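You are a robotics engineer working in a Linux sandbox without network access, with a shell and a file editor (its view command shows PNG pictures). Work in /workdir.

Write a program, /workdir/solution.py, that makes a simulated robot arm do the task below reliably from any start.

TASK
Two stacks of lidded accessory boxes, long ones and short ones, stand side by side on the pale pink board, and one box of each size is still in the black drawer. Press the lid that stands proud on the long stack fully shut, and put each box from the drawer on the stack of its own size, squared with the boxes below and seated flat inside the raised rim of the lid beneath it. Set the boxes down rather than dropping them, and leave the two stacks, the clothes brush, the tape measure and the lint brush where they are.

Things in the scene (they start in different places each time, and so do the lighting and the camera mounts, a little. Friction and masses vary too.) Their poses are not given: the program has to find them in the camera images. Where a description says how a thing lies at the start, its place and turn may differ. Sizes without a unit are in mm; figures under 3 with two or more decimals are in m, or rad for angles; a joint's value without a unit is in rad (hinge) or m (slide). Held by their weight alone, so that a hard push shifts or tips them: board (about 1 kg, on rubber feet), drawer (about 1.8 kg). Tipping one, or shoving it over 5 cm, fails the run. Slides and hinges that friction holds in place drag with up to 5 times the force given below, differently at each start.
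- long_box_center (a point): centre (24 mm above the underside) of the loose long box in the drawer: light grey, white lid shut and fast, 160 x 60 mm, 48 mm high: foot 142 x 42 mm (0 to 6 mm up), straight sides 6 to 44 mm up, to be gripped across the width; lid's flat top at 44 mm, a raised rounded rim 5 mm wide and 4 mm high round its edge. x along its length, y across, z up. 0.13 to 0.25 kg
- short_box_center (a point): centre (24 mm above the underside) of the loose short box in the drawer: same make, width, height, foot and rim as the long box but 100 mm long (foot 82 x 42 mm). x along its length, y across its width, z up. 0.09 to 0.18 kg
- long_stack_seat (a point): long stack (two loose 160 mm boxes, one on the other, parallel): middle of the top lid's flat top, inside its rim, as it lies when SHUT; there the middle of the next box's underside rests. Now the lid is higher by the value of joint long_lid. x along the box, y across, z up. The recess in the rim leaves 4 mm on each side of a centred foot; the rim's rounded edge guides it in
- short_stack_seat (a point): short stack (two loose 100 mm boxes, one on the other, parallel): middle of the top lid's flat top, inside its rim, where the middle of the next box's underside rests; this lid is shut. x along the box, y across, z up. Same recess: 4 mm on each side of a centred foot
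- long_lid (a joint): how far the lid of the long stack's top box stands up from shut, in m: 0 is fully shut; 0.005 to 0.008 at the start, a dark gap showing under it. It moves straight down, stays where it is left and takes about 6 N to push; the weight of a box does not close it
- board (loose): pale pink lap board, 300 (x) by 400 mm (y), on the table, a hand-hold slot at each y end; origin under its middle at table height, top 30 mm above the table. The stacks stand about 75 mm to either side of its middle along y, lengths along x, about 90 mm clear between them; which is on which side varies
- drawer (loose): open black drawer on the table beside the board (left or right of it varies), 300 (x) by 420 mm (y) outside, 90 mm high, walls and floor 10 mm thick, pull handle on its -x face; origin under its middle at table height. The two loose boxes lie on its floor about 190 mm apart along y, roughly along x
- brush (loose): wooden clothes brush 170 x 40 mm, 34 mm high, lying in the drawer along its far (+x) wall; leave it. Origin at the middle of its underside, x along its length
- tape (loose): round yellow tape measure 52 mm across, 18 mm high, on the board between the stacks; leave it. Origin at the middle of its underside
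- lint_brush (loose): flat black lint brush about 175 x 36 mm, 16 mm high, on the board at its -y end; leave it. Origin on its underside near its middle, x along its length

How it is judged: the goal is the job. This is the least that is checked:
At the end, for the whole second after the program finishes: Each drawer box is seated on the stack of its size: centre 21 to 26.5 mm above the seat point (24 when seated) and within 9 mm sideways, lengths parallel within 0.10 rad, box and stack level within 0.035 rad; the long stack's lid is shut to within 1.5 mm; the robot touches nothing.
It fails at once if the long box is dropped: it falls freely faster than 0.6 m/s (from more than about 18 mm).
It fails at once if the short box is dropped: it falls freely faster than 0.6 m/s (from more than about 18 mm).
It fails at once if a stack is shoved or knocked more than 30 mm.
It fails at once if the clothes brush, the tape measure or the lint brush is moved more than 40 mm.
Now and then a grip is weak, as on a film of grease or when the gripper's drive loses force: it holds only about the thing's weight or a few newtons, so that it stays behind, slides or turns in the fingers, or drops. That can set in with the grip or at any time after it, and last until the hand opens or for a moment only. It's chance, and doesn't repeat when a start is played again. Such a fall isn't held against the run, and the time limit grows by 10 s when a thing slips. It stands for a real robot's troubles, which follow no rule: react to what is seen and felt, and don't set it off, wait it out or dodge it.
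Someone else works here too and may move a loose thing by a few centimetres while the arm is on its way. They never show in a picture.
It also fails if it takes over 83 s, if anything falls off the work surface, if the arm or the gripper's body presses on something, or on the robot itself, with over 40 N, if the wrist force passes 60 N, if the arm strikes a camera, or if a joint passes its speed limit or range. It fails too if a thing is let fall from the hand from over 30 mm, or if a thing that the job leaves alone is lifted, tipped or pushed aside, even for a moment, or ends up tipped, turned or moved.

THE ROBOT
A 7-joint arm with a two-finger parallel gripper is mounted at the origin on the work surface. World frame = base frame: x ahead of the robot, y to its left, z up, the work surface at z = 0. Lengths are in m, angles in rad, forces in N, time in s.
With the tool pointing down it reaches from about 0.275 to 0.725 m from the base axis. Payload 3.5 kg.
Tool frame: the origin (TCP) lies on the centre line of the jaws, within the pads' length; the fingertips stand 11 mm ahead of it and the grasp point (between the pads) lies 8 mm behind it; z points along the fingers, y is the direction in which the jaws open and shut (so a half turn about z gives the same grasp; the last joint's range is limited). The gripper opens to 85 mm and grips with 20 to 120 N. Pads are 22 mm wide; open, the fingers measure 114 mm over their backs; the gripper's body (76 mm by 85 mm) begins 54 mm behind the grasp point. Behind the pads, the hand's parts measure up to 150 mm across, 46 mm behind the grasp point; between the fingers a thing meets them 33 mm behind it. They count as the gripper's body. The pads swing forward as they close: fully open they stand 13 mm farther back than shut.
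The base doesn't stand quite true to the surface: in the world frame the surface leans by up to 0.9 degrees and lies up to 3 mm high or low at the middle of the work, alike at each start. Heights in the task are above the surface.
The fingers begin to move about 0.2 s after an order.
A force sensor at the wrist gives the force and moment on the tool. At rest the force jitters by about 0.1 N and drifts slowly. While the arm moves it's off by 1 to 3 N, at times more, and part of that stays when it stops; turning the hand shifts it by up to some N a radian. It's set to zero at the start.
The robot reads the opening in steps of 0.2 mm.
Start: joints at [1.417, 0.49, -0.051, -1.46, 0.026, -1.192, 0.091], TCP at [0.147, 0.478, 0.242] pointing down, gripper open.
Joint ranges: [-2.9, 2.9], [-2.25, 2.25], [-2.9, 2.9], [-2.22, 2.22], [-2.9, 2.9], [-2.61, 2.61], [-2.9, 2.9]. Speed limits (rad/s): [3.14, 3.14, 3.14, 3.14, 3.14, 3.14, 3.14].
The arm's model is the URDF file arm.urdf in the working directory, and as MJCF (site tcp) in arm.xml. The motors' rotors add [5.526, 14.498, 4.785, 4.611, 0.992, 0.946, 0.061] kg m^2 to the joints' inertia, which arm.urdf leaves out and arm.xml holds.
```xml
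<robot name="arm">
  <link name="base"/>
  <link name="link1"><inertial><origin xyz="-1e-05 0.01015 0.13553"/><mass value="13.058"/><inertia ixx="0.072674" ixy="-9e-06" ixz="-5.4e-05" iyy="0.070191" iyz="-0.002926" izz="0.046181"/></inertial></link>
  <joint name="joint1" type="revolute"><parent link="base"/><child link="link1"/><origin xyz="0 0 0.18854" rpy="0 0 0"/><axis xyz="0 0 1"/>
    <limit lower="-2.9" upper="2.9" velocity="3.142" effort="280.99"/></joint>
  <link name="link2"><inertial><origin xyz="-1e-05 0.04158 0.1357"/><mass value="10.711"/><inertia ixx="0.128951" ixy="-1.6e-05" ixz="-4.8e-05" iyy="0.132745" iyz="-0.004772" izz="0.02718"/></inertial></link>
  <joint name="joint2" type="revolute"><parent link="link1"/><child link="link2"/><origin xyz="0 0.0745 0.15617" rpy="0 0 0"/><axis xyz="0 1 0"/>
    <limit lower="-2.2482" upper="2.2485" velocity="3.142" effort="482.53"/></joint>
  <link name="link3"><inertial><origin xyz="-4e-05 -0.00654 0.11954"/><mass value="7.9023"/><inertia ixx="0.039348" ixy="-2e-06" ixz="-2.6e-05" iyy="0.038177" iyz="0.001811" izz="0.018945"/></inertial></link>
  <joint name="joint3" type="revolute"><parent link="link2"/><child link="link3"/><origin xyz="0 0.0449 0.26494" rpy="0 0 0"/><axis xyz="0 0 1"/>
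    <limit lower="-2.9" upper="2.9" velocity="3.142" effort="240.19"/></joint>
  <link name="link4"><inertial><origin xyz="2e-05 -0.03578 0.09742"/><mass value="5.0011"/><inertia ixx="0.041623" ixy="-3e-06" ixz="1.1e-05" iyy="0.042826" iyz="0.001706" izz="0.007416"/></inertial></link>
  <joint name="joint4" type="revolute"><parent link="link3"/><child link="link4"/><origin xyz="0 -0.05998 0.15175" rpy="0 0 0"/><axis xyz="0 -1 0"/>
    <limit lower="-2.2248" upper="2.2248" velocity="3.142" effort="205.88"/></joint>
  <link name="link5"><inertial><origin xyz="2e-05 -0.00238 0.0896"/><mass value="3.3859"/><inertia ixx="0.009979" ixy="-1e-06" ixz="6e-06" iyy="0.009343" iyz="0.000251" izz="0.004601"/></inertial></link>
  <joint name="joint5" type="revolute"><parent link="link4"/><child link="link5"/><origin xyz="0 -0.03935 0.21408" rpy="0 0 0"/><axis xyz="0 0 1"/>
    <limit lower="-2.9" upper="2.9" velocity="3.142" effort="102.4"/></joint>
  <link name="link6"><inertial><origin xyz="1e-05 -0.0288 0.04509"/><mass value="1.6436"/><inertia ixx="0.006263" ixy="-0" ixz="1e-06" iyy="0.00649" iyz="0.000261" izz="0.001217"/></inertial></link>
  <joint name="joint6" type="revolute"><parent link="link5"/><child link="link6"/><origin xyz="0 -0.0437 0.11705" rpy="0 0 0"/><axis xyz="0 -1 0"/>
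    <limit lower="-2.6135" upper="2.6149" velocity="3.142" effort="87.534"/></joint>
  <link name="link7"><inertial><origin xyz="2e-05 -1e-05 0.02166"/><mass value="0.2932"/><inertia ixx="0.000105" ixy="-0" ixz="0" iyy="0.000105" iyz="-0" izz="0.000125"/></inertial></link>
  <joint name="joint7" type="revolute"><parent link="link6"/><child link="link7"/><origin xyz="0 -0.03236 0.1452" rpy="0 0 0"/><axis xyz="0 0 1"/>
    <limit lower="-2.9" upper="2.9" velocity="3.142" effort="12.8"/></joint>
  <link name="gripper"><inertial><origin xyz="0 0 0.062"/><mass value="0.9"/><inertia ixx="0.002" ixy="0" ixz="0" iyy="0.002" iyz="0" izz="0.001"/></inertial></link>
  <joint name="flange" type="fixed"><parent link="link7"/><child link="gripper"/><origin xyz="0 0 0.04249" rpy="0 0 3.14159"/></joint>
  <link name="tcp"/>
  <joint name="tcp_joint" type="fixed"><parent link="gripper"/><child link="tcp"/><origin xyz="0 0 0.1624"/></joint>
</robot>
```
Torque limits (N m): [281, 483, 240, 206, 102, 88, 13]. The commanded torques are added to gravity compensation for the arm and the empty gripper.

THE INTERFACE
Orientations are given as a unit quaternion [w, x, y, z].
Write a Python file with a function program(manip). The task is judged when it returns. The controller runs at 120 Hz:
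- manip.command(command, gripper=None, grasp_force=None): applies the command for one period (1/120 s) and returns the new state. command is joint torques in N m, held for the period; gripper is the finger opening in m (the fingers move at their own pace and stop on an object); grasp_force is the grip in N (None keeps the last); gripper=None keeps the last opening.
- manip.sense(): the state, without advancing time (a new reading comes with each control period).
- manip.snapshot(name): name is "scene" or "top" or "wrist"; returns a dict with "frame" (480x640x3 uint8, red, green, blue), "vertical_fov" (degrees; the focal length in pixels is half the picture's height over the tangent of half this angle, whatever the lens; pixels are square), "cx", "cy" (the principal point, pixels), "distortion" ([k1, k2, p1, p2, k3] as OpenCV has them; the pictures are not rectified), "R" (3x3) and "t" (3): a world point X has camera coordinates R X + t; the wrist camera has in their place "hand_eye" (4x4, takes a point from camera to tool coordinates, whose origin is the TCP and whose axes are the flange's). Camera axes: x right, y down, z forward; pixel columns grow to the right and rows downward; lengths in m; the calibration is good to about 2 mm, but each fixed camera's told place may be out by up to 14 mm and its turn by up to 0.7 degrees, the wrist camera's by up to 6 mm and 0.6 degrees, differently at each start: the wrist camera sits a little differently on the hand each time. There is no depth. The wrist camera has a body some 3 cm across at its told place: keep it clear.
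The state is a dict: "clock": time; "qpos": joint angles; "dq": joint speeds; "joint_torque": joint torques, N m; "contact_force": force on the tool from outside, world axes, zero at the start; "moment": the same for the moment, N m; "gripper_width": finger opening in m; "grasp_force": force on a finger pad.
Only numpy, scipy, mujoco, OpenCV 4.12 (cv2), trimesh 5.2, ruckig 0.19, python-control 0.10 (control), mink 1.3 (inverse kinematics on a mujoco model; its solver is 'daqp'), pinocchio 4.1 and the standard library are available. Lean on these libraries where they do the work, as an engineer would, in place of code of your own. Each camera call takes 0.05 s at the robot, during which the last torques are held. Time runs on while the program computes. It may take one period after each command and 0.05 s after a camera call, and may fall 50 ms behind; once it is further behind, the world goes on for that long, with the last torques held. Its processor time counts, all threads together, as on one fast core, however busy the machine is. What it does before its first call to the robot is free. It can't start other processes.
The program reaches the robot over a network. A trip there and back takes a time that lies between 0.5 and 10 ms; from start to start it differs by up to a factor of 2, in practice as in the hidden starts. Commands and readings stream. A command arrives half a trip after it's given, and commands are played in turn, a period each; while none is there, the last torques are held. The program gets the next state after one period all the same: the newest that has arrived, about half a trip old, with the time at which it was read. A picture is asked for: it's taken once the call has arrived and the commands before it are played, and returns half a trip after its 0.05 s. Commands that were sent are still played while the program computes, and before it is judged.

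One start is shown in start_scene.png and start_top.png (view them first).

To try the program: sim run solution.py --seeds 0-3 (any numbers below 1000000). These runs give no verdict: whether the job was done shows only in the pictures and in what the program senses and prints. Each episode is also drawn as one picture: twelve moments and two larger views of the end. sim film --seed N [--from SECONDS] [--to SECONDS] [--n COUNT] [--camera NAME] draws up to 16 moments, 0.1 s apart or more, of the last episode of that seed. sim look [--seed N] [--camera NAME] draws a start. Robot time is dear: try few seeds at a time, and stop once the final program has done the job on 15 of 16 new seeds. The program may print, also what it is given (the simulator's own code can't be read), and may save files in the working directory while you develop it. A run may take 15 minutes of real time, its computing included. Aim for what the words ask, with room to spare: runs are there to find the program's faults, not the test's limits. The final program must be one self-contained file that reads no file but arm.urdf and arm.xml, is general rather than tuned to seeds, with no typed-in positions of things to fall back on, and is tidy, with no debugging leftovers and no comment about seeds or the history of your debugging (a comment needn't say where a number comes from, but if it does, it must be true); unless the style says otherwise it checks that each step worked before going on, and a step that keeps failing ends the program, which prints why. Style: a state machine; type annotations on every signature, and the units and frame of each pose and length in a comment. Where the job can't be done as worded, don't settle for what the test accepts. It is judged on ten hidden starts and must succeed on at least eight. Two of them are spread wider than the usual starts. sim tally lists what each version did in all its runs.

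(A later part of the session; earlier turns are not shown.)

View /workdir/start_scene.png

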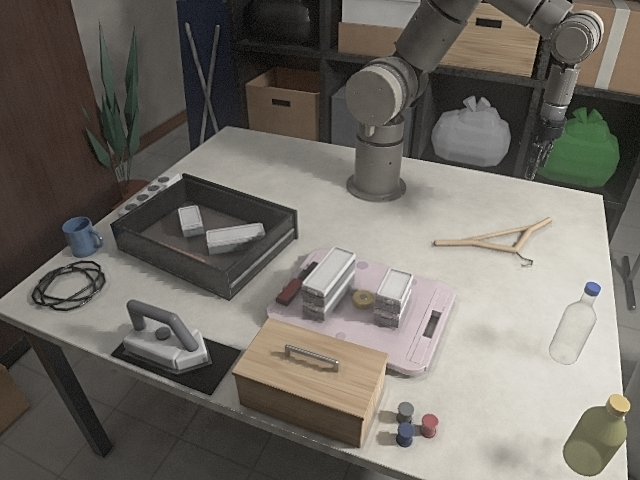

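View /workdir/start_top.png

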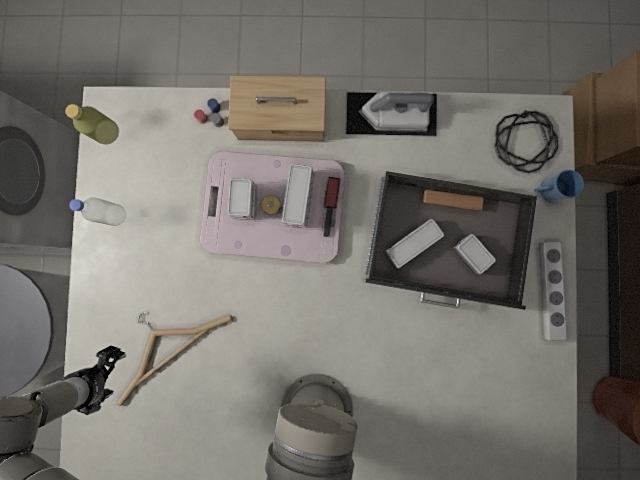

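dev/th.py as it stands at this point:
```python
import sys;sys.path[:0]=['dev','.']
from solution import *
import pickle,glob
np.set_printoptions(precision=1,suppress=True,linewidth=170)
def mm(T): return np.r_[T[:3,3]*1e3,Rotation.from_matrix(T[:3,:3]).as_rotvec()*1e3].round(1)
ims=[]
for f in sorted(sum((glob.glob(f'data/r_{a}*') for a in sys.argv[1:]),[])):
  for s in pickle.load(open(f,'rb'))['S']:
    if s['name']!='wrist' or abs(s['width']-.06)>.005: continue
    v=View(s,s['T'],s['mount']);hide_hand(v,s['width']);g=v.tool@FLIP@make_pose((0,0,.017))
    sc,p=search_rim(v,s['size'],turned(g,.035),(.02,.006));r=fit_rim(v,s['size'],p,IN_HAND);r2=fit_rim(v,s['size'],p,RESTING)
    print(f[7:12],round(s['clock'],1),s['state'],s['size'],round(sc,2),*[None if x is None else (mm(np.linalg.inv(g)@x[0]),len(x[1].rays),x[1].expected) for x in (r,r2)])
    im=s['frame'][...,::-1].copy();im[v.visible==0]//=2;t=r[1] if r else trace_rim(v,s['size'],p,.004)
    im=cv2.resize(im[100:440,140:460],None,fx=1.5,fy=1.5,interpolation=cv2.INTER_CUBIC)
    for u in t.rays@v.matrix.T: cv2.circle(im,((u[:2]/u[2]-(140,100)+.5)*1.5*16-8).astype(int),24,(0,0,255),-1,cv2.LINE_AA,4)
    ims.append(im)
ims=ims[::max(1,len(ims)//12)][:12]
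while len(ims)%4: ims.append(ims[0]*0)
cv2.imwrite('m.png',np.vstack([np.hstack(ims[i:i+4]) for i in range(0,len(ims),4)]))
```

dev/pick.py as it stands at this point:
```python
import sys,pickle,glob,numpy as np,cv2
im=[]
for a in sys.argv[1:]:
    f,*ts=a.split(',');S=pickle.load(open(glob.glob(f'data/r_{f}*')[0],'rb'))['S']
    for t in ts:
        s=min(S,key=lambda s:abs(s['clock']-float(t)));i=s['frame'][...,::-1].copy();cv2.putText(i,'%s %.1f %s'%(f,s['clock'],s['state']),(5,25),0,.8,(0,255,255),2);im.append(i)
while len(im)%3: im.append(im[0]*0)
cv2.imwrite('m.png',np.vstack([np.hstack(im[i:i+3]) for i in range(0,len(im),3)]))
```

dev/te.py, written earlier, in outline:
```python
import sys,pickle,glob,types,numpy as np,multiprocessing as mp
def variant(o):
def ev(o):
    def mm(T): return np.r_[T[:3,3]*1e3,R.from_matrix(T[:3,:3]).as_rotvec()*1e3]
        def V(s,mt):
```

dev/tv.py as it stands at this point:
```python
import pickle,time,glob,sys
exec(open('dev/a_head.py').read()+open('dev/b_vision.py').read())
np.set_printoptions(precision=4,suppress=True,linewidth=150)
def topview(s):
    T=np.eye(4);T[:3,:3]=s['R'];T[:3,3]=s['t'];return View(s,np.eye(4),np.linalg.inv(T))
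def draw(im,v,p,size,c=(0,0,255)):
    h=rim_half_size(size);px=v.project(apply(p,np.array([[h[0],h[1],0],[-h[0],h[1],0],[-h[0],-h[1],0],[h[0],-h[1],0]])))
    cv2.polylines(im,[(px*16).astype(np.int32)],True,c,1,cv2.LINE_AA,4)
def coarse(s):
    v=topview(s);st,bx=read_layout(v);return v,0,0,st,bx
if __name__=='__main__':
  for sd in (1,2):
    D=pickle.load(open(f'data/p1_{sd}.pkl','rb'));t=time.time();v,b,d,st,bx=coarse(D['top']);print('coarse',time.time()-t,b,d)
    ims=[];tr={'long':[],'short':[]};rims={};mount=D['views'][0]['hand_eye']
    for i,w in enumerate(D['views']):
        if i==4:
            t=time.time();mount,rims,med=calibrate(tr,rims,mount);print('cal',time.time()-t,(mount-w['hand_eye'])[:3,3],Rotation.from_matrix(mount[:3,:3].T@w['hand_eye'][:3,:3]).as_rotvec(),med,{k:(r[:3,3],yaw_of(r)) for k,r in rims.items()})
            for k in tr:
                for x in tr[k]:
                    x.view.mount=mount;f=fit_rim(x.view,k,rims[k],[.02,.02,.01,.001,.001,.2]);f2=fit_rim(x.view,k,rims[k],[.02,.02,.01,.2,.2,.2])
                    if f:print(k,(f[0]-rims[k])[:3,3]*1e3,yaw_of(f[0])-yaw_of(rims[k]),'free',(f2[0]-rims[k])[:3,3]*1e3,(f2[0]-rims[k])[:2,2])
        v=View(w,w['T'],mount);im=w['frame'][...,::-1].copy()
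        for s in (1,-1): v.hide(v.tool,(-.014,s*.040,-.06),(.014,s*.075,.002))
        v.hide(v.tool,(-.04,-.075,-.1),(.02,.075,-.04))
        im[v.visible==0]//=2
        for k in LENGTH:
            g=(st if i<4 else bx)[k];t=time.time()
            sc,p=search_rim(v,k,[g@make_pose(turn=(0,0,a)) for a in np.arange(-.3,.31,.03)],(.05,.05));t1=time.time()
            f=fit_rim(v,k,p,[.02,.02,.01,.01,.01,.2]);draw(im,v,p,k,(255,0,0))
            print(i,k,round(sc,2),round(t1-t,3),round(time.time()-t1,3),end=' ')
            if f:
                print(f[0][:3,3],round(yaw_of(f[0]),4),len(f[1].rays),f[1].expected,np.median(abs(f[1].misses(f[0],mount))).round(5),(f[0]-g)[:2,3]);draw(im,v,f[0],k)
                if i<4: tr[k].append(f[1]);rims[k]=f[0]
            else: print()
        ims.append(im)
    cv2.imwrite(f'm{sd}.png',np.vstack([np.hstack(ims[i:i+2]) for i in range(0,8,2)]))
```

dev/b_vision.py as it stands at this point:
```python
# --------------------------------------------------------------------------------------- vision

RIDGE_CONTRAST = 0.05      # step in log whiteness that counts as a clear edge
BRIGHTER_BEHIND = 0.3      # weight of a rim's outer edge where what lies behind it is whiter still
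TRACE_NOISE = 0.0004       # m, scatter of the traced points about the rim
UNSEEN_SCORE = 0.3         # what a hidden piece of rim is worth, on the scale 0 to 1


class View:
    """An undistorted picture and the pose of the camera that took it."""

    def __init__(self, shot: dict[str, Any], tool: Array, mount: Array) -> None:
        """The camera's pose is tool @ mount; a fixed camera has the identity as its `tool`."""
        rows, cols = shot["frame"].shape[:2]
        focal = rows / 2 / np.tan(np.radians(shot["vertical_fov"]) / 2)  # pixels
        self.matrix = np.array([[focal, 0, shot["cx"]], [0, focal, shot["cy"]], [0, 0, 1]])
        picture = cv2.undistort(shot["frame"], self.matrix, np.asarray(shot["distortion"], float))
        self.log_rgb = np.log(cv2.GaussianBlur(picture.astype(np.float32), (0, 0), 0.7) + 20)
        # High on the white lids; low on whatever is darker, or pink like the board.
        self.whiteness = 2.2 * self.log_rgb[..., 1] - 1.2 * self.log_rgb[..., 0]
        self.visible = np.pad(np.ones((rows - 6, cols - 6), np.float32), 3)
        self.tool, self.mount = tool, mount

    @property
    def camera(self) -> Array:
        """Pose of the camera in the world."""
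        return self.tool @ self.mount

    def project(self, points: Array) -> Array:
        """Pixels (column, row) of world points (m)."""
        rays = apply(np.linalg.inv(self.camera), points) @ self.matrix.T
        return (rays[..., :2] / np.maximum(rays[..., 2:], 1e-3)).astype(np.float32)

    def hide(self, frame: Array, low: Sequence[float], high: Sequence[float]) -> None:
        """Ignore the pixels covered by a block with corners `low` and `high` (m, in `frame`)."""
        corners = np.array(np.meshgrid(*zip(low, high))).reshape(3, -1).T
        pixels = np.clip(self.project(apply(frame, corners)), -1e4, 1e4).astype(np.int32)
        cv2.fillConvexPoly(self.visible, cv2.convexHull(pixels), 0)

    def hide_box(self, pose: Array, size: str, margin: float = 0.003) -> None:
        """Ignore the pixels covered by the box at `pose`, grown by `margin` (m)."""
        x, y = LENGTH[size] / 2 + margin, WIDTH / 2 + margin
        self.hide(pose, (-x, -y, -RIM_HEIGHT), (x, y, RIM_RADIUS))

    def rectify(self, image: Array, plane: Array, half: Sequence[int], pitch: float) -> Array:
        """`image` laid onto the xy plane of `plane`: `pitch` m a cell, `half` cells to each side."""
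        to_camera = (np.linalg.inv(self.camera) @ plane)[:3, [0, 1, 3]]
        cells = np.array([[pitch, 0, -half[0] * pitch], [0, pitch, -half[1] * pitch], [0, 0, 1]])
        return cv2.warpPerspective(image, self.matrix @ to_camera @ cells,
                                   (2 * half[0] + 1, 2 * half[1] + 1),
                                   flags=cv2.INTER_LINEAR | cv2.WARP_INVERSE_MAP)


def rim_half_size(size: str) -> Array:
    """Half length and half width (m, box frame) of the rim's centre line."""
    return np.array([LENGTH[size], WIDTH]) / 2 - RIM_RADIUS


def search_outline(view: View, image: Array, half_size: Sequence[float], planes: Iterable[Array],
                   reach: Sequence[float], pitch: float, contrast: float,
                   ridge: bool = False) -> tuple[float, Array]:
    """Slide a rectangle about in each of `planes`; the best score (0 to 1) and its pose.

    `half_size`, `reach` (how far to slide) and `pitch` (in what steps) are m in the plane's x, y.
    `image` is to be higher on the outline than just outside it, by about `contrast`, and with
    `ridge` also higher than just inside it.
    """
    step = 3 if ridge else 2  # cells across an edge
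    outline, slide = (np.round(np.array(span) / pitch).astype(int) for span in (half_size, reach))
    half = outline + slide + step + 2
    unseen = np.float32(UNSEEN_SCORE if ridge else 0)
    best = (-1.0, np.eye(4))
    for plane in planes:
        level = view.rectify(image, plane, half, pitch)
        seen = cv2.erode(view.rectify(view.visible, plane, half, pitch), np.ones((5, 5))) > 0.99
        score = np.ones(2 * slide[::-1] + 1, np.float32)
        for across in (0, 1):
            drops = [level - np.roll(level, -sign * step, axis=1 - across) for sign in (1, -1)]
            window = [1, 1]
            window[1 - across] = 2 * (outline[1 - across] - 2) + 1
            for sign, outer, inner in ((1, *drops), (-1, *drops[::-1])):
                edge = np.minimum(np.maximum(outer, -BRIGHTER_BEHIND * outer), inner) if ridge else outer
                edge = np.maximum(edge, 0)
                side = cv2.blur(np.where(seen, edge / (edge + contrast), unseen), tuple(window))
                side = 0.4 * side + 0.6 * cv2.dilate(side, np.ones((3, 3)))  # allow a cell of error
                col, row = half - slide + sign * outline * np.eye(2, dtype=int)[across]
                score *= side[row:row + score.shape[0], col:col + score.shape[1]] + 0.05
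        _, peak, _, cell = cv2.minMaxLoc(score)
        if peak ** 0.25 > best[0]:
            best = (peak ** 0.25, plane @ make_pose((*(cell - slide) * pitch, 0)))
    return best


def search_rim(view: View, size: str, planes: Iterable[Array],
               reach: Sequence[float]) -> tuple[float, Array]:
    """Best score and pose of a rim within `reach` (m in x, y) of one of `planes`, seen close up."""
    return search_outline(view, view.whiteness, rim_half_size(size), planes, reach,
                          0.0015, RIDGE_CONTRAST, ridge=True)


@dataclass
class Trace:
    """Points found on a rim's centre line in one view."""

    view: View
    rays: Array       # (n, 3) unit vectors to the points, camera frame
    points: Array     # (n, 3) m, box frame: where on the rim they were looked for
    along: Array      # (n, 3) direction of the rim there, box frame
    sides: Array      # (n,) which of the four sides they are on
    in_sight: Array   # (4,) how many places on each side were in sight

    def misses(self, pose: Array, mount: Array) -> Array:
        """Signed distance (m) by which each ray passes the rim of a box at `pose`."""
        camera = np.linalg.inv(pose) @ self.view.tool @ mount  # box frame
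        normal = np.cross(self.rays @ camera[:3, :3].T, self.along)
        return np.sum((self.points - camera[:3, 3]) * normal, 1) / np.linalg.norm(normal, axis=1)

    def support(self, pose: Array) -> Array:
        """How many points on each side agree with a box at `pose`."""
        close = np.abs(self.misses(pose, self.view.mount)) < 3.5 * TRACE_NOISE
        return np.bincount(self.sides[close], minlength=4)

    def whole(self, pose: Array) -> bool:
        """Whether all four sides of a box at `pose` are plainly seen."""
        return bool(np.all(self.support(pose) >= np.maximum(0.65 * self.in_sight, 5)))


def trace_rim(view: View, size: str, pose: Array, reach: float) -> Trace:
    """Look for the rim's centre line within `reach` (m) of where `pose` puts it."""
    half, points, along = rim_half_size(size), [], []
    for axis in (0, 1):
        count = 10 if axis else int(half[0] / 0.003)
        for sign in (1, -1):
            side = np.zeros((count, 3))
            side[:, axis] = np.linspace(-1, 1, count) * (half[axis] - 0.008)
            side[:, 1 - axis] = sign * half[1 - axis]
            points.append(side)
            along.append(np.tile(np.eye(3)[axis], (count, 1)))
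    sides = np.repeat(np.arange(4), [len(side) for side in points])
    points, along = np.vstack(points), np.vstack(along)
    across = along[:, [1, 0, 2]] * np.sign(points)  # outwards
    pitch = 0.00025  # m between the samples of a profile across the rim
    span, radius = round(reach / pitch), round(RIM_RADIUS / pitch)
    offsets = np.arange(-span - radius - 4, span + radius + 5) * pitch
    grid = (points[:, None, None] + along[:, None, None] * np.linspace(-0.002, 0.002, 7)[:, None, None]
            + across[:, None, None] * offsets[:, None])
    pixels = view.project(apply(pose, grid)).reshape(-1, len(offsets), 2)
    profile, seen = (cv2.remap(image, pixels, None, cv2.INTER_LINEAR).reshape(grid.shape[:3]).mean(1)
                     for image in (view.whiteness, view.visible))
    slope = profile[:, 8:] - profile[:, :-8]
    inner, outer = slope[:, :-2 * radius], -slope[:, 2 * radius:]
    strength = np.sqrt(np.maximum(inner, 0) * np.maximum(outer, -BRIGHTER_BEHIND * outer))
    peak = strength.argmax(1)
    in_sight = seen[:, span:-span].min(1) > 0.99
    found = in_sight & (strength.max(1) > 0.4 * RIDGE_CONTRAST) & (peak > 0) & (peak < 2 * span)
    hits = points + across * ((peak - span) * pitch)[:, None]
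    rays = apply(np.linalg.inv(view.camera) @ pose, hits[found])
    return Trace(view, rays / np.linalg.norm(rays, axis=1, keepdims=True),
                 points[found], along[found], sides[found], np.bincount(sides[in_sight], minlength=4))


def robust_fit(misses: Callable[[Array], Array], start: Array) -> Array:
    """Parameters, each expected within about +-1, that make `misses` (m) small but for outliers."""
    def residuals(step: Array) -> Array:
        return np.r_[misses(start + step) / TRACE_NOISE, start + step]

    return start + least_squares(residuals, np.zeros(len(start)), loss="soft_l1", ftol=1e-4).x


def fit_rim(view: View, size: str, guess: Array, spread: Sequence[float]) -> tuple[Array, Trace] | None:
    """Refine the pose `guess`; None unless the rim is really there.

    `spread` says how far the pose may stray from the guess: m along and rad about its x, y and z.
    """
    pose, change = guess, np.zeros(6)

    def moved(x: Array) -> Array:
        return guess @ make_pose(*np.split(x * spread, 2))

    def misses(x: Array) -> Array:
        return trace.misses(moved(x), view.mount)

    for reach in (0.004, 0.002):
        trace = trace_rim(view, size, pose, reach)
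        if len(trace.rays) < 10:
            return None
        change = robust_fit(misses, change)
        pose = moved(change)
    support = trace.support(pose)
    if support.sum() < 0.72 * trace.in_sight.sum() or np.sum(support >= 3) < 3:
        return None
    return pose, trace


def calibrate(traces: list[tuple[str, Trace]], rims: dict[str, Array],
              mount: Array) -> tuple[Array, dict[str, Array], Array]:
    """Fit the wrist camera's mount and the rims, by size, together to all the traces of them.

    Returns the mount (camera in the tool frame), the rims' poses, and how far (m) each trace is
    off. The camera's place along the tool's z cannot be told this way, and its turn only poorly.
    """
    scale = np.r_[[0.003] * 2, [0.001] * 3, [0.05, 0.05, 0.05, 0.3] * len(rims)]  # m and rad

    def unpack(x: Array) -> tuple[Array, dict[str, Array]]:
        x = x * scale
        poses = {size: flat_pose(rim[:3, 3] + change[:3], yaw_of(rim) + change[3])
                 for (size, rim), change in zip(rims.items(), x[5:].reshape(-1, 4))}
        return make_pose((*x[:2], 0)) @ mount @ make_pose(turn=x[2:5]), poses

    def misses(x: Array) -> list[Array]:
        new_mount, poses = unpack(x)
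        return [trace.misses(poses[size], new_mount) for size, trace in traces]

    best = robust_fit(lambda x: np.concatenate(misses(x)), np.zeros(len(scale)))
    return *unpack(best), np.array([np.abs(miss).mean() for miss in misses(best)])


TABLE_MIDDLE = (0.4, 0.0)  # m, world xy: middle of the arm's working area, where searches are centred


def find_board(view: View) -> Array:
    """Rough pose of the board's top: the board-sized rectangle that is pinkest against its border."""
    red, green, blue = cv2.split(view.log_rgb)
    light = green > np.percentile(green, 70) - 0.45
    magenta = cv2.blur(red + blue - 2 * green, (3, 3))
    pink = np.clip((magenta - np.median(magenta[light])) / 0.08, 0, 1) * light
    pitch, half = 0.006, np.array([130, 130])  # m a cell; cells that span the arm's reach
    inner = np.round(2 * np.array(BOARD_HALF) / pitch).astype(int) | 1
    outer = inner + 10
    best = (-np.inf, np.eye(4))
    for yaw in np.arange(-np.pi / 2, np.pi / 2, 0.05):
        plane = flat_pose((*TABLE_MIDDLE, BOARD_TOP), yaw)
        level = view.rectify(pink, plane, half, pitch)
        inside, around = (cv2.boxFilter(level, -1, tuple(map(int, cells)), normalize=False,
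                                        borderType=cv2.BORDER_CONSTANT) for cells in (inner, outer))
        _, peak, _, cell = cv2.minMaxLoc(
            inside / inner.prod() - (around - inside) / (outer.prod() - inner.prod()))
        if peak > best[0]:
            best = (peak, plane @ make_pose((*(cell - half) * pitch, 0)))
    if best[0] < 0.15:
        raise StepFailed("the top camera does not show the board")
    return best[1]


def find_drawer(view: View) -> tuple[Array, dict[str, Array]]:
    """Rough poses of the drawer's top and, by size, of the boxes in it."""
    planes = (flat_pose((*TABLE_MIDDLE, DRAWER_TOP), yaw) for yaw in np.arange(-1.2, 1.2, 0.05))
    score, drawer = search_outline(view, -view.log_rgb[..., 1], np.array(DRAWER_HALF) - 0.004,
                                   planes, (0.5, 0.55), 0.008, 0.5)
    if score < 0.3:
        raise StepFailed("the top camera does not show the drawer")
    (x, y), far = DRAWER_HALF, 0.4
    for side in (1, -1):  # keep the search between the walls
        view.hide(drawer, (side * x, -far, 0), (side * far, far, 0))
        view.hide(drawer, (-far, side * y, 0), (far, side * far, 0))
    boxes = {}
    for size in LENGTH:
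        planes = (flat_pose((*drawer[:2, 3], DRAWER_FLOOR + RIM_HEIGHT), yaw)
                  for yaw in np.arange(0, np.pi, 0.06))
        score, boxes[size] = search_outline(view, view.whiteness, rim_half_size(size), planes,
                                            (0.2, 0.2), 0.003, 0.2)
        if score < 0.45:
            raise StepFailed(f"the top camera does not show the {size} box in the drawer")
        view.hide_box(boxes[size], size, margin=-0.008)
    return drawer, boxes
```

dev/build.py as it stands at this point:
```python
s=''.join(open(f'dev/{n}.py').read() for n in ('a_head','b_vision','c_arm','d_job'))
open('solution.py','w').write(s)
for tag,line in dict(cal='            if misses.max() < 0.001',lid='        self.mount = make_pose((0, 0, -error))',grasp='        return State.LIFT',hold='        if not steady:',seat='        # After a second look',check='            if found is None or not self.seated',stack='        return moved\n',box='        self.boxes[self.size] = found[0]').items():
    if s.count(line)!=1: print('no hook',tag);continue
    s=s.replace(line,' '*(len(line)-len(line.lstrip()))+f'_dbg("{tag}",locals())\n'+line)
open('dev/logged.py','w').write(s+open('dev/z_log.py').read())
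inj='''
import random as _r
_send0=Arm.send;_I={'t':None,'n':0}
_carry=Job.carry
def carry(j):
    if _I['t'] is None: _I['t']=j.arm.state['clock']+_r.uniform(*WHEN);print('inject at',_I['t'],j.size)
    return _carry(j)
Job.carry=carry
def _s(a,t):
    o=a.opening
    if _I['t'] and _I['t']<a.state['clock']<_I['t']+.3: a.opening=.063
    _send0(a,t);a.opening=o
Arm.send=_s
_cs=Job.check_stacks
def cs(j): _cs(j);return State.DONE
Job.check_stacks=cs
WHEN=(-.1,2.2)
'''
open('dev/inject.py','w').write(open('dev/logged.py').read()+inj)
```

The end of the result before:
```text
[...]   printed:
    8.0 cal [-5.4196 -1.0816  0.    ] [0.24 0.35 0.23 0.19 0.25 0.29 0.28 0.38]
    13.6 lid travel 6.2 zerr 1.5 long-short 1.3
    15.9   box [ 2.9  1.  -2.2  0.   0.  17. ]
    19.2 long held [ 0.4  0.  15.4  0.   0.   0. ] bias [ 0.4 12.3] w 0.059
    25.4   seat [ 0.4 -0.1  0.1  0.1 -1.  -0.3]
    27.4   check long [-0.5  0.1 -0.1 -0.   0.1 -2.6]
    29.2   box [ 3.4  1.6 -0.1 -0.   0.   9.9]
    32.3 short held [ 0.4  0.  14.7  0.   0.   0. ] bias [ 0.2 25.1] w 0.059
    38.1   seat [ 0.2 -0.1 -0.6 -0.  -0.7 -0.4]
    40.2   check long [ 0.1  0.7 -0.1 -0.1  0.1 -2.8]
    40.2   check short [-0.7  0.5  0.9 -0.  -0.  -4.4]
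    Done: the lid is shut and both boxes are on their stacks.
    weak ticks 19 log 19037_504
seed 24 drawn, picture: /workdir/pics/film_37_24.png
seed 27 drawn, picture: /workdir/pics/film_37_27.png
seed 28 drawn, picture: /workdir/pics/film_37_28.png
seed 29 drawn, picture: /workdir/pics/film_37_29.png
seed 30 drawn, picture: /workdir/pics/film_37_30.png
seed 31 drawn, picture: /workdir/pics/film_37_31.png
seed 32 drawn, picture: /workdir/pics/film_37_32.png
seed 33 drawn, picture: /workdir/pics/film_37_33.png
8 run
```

```bash
cd /workdir; python3 dev/th.py 18894; cp m.png m2.png; python3 dev/pick.py 18894,16.3,18.5,29.6,33.3,34.6,36,40.4 18861,37.6 19037,22.8
```

View /workdir/m.png

View /workdir/m2.png

```text
Traceback (most recent call last):
  File "/workdir/dev/th.py", line 12, in <module>
    print(f[7:12],round(s['clock'],1),s['state'],s['size'],round(sc,2),*[None if x is None else (mm(np.linalg.inv(g)@x[0]),len(x[1].rays),x[1].expected) for x in (r,r2)])
                                                                                                                                          ^^^^^^^^^^^^^
AttributeError: 'Trace' object has no attribute 'expected'
```

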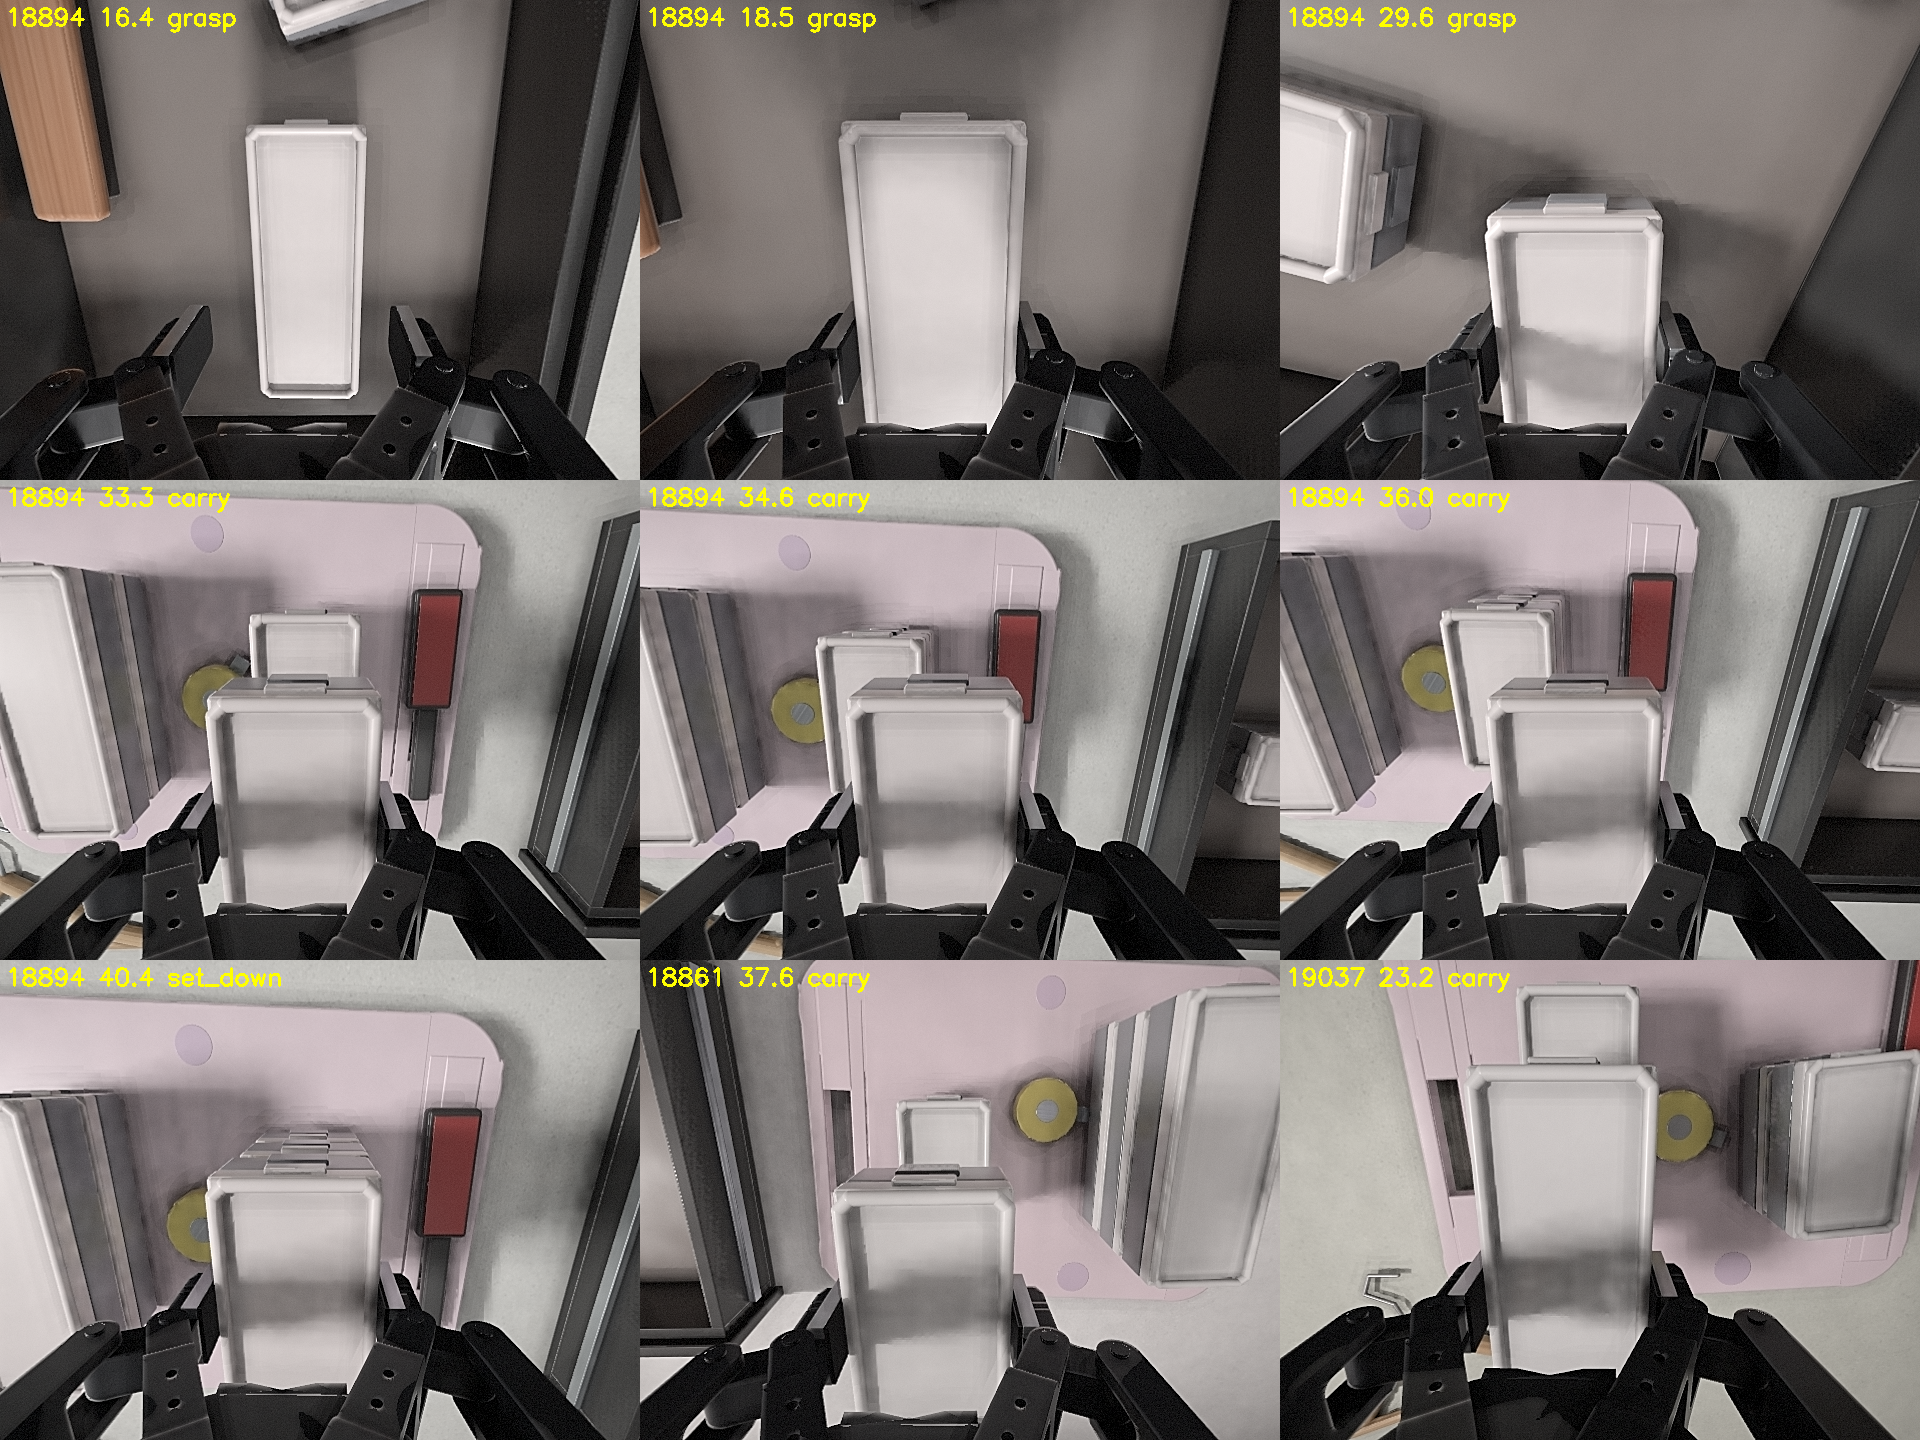

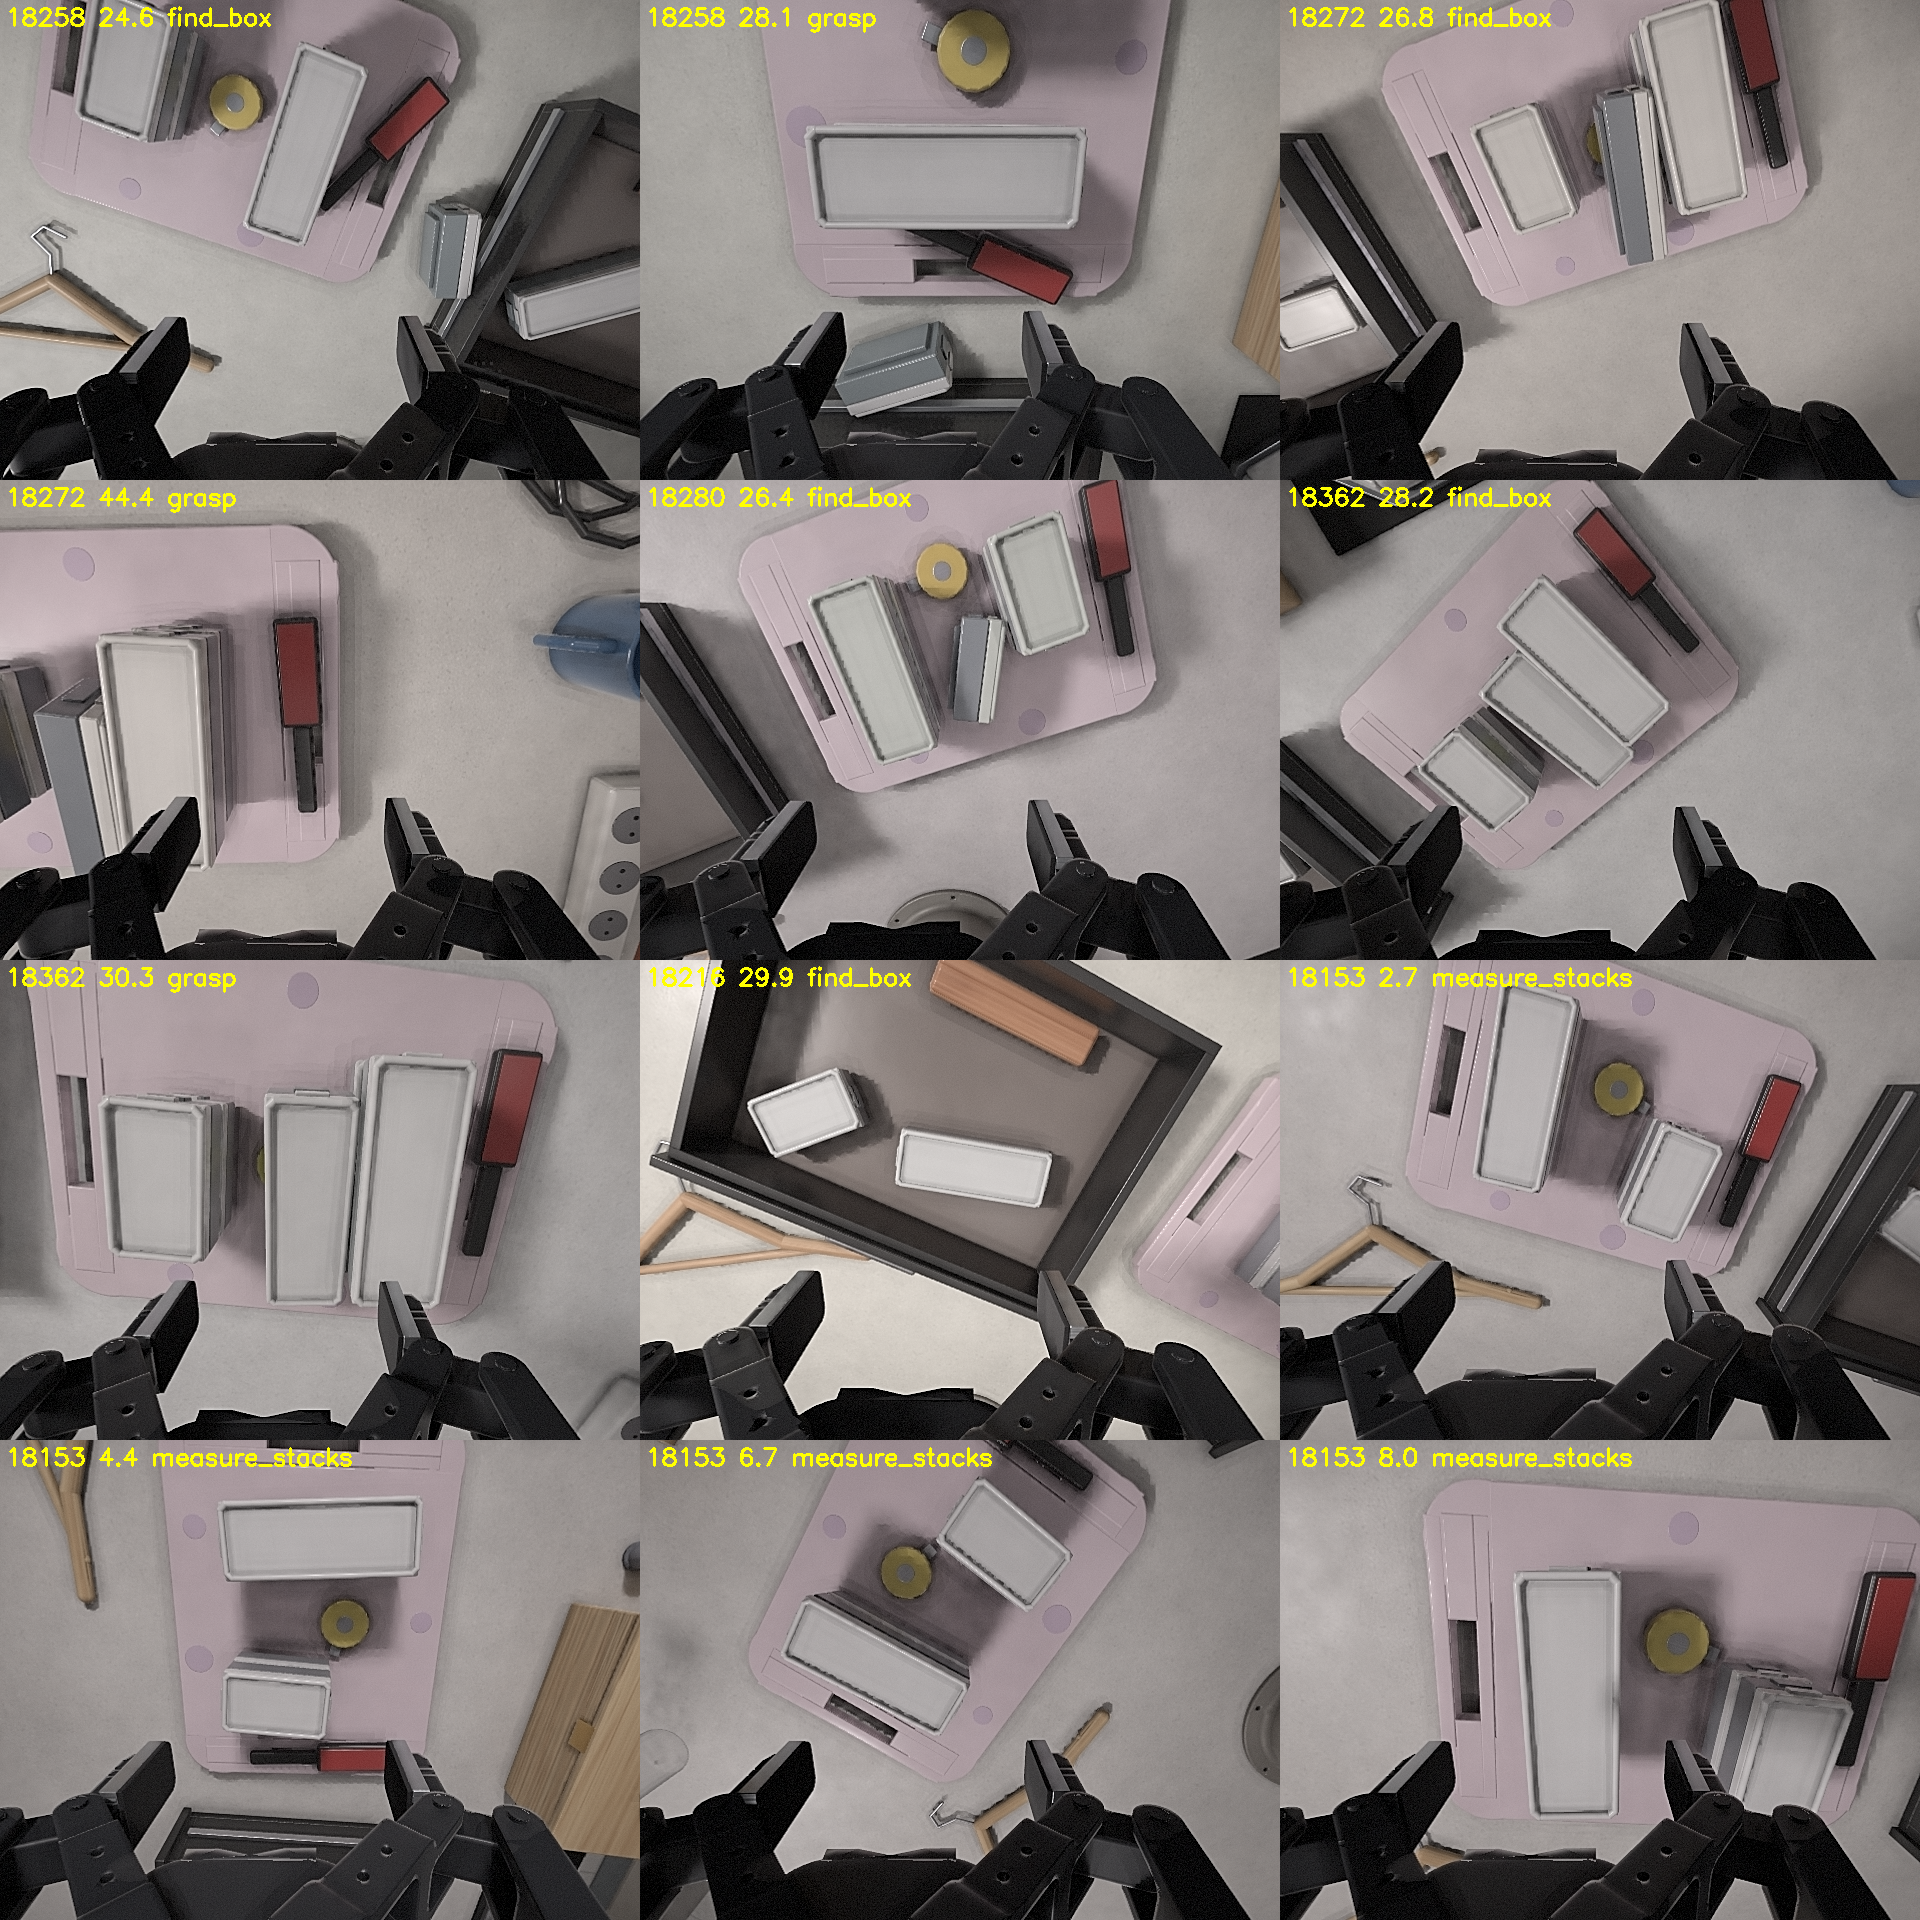

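```bash
cd /workdir; python3 - <<'E'
def sub(s,a,b):
    assert s.count(a)==1,a
    return s.replace(a,b)
s=open('dev/b_vision.py').read()
s=sub(s,"TRACE_NOISE = ","FLAT_LIGHT = 0.05          # share of a rim's outer edge that stands in for an inner edge lost in shadow\nTRACE_NOISE = ")
s=sub(s,"""                edge = np.minimum(np.maximum(outer, -BRIGHTER_BEHIND * outer), inner) if ridge else outer
                edge = np.maximum(edge, 0)
""","""                edge = np.minimum(*rim_edges(inner, outer)) if ridge else np.maximum(outer, 0)
""")
s=sub(s,"np.sqrt(np.maximum(inner, 0) * np.maximum(outer, -BRIGHTER_BEHIND * outer))","np.sqrt(np.multiply(*rim_edges(inner, outer)))")
s=sub(s,"def search_outline(",'''def rim_edges(inner: Array, outer: Array) -> tuple[Array, Array]:
    """Strength of a rim's two edges, from how much whiter it is than what lies inside and outside."""
    return (np.maximum(inner, 0) + FLAT_LIGHT * np.maximum(outer, 0),
            np.maximum(outer, -BRIGHTER_BEHIND * outer))


def search_outline(''')
open('dev/b_vision.py','w').write(s)
E
python3 dev/build.py
cat > dev/te2.py <<'E'
import sys;sys.path.insert(0,'dev')
from te import *
SKIP={'17064':(33,34),'17167':(38,39),'17898':(19.5,26),'17837':(23,27),'19029':(19.8,20.2)}
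def ev(o):
    m=variant(o);R=m.Rotation;hand={'long':[],'short':[]};fails=[];sc={};sup={};big=[];err={}
    def mm(T): return np.r_[T[:3,3]*1e3,R.from_matrix(T[:3,:3]).as_rotvec()*1e3]
    for f in sorted(glob.glob('data/r_*')):
        n=f[7:12]
        if n in('18258','18272','18280','18362','18216','17005'):continue
        S=[s for s in pickle.load(open(f,'rb'))['S'] if s['name']=='wrist'];ref=None
        for i,s in enumerate(S):
            a,b=SKIP.get(n,(0,0))
            if a<s['clock']<b or not s['stacks']: continue
            v=m.View(s,s['T'],s['mount']);m.hide_hand(v,s['width']);k=s['size'];h=abs(s['width']-.06)<.005
            def loc(tag,k,g,sp=m.RESTING,reach=.01,search=True):
                c,p=m.search_rim(v,k,m.turned(g,.035),(reach,reach)) if search else (1,g);sc.setdefault(tag,[]).append(c);r=m.fit_rim(v,k,p,sp)
                if r is None: fails.append((n,round(s['clock'],1),tag,k))
                else: sup.setdefault(tag,[]).append(r[1].support(r[0]).sum()/r[1].in_sight.sum());err.setdefault(tag,[]).append(mm(np.linalg.inv(g)@r[0]))
                return r
            if s['state']=='grasp' and not h and s['T'][2,3]<.13: loc('box',k,s['boxes'][k],reach=.03)
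            if s['state']=='press_lid' and i<5: loc('press','long',s['stacks']['long'])
            if s['state']=='check_stacks':
                for q in s['stacked']: loc('check',q,m.facing_out(m.raised(s['stacks'][q],.044)))
            if h and s['state']=='grasp':
                r=loc('grip',k,s['boxes'][k],reach=.03);ref=r and np.linalg.inv(v.tool)@r[0]
            elif h and ref is not None:
                r=loc('hand'+k,k,v.tool@ref,search=False)
                if r and abs(err['hand'+k][-1][[0,2]]).max()>2.6: big.append((n,round(s['clock'],1),err['hand'+k][-1][[0,2]].round(1).tolist()))
                if s['state']=='carry' and n!='18894':
                    v.hide_box(v.tool@ref,k);loc('over' if n>'18800' else 'side',k,m.facing_out(s['stacks'][k]),m.AT_KNOWN_HEIGHT,.008)
    rms=lambda x:np.sqrt(np.mean(np.square(x),0)).round(1);mx=lambda x:np.abs(x).max(0).round(1)
    return f"{o} fails {fails} big {big}\n"+'\n'.join(f"   {t} n={len(sc[t])} score {min(sc[t]):.2f} sup {min(sup[t]):.2f} rms {rms(err[t])[[0,1,2,5]]} max {mx(err[t])[[0,1,2,5]]}" for t in sc)
F=lambda x:('FLAT_LIGHT = 0.05','FLAT_LIGHT = %s'%x)
if __name__=='__main__':
  with mp.Pool(4) as p:
    for x in p.map(ev,eval(sys.argv[1])):print(x)
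E
OMP_NUM_THREADS=1 python3 dev/te2.py "[dict(r=[F(0)]),dict(),dict(r=[F(.12)]),dict(r=[F(.25)])]"
```

```text
{'r': [('FLAT_LIGHT = 0.05', 'FLAT_LIGHT = 0')]} fails [] big []
   press n=38 score 0.59 sup 0.99 rms [0.7 0.8 0.5 1.7] max [1.8 2.1 1.2 4. ]
   box n=61 score 0.53 sup 0.94 rms [0.4 0.5 0.8 2. ] max [1.5 1.9 2.  9.8]
   grip n=61 score 0.33 sup 0.90 rms [0.4 1.1 1.1 3.4] max [1.1 4.2 2.3 7.7]
   handlong n=102 score 1.00 sup 0.88 rms [0.3 0.4 1.  4.1] max [ 0.8  1.1  2.6 15.5]
   side n=38 score 0.59 sup 0.90 rms [1.2 1.6 0.6 3.8] max [3.1 3.6 1.9 8.4]
   check n=74 score 0.55 sup 0.97 rms [0.9 0.7 0.8 4.9] max [ 2.9  1.5  1.9 19. ]
   handshort n=102 score 1.00 sup 0.88 rms [0.4 0.3 0.8 7.5] max [ 1.5  0.9  2.3 22.9]
   over n=14 score 0.45 sup 1.00 rms [0.6 0.8 0.  9.4] max [ 1.2  1.5  0.  26.7]
{} fails [('16668', 19.1, 'grip', 'long'), ('17133', 18.8, 'grip', 'long'), ('18853', 19.3, 'grip', 'long'), ('18894', 18.5, 'grip', 'long'), ('18894', 47.1, 'grip', 'long')] big []
   press n=38 score 0.61 sup 0.97 rms [0.7 0.8 0.4 1.7] max [1.8 2.1 1.2 3.8]
   box n=61 score 0.59 sup 0.93 rms [0.4 0.5 0.8 1.9] max [1.5 1.9 2.1 9.5]
   grip n=61 score 0.46 sup 0.90 rms [0.5 1.1 1.2 3.6] max [ 1.2  4.1  2.4 11.7]
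   handlong n=90 score 1.00 sup 0.90 rms [0.4 0.4 1.  4. ] max [ 1.8  1.1  2.6 17.2]
   side n=36 score 0.63 sup 0.92 rms [1.2 1.6 0.6 3.9] max [3.1 3.7 2.  8.4]
   check n=74 score 0.57 sup 0.97 rms [0.9 0.8 0.8 5.1] max [ 2.9  1.6  2.  19.2]
   handshort n=102 score 1.00 sup 0.91 rms [0.4 0.3 0.8 8.4] max [ 1.6  0.8  2.1 25.1]
   over n=13 score 0.46 sup 0.89 rms [0.6 0.8 0.  9.7] max [ 1.2  1.6  0.  28.6]
{'r': [('FLAT_LIGHT = 0.05', 'FLAT_LIGHT = 0.12')]} fails [('16452', 18.1, 'grip', 'long'), ('16668', 19.1, 'grip', 'long'), ('17133', 18.8, 'grip', 'long'), ('17167', 19.4, 'grip', 'long'), ('17956', 31.3, 'grip', 'long'), ('18853', 19.3, 'grip', 'long'), ('18894', 18.5, 'grip', 'long'), ('18894', 47.1, 'grip', 'long'), ('19004', 31.7, 'grip', 'long'), ('19037', 19.2, 'grip', 'long')] big [('16666', 22.0, [-0.1, -2.7]), ('17694', 22.6, [-2.8, -1.8]), ('17694', 25.6, [-2.6, -1.6]), ('17837', 37.1, [-0.8, -2.6])]
   press n=38 score 0.62 sup 0.97 rms [0.7 0.7 0.4 1.7] max [1.9 2.  1.1 4.3]
   box n=61 score 0.63 sup 0.92 rms [0.4 0.5 0.9 1.9] max [1.5 1.9 2.3 9.6]
   grip n=61 score 0.53 sup 0.81 rms [0.5 1.1 1.3 6. ] max [ 1.7  4.2  2.5 28. ]
   check n=74 score 0.58 sup 0.94 rms [0.9 0.8 0.9 5.2] max [ 2.9  1.6  2.2 19.3]
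   handlong n=70 score 1.00 sup 0.85 rms [0.4 0.4 1.  3.8] max [ 1.1  1.1  2.7 16.2]
   side n=33 score 0.66 sup 0.79 rms [1.3 1.6 0.6 5. ] max [ 3.   3.6  1.9 13.1]
   handshort n=102 score 1.00 sup 0.84 rms [0.7 0.4 0.9 9.9] max [ 2.8  1.5  2.1 34.3]
   over n=11 score 0.46 sup 0.89 rms [ 0.6  0.8  0.  10.6] max [ 1.1  1.7  0.  29.2]
{'r': [('FLAT_LIGHT = 0.05', 'FLAT_LIGHT = 0.25')]} fails [('16452', 18.1, 'grip', 'long'), ('16668', 19.1, 'grip', 'long'), ('16669', 20.3, 'grip', 'long'), ('17033', 23.8, 'side', 'long'), ('17033', 36.8, 'side', 'short'), ('17084', 25.5, 'side', 'long'), ('17133', 18.8, 'grip', 'long'), ('17167', 19.4, 'grip', 'long'), ('17837', 33.5, 'grip', 'long'), ('17956', 31.3, 'grip', 'long'), ('17965', 19.2, 'grip', 'long'), ('18853', 19.3, 'grip', 'long'), ('18859', 34.2, 'grip', 'long'), ('18894', 18.5, 'grip', 'long'), ('18894', 47.1, 'grip', 'long'), ('19004', 31.7, 'grip', 'long'), ('19037', 19.2, 'grip', 'long')] big [('17084', 36.2, [2.7, -0.1]), ('17694', 20.9, [3.5, -0.5]), ('17828', 19.7, [3.0, -0.2]), ('17828', 22.9, [3.6, -0.6])]
   press n=38 score 0.63 sup 1.00 rms [0.8 0.7 0.4 1.8] max [1.9 2.  1.  4.3]
   box n=61 score 0.66 sup 0.92 rms [0.4 0.5 1.  1.9] max [1.5 1.9 2.4 9.3]
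   grip n=61 score 0.58 sup 0.85 rms [1.2 1.1 1.4 8. ] max [ 4.1  4.1  2.5 31.4]
   check n=74 score 0.60 sup 0.92 rms [0.9 0.9 1.  5.2] max [ 2.9  1.9  2.5 17.7]
   handlong n=54 score 1.00 sup 0.85 rms [0.5 0.4 0.8 4.6] max [ 1.2  1.   2.3 16.1]
   side n=30 score 0.69 sup 0.79 rms [1.2 1.4 0.3 6.9] max [ 2.8  2.3  0.9 18.6]
   handshort n=102 score 1.00 sup 0.77 rms [ 0.9  0.4  0.9 14.1] max [ 3.6  1.8  2.6 76.2]
   over n=10 score 0.47 sup 0.84 rms [ 0.6  0.9  0.  11.1] max [ 1.1  1.6  0.  28. ]
```

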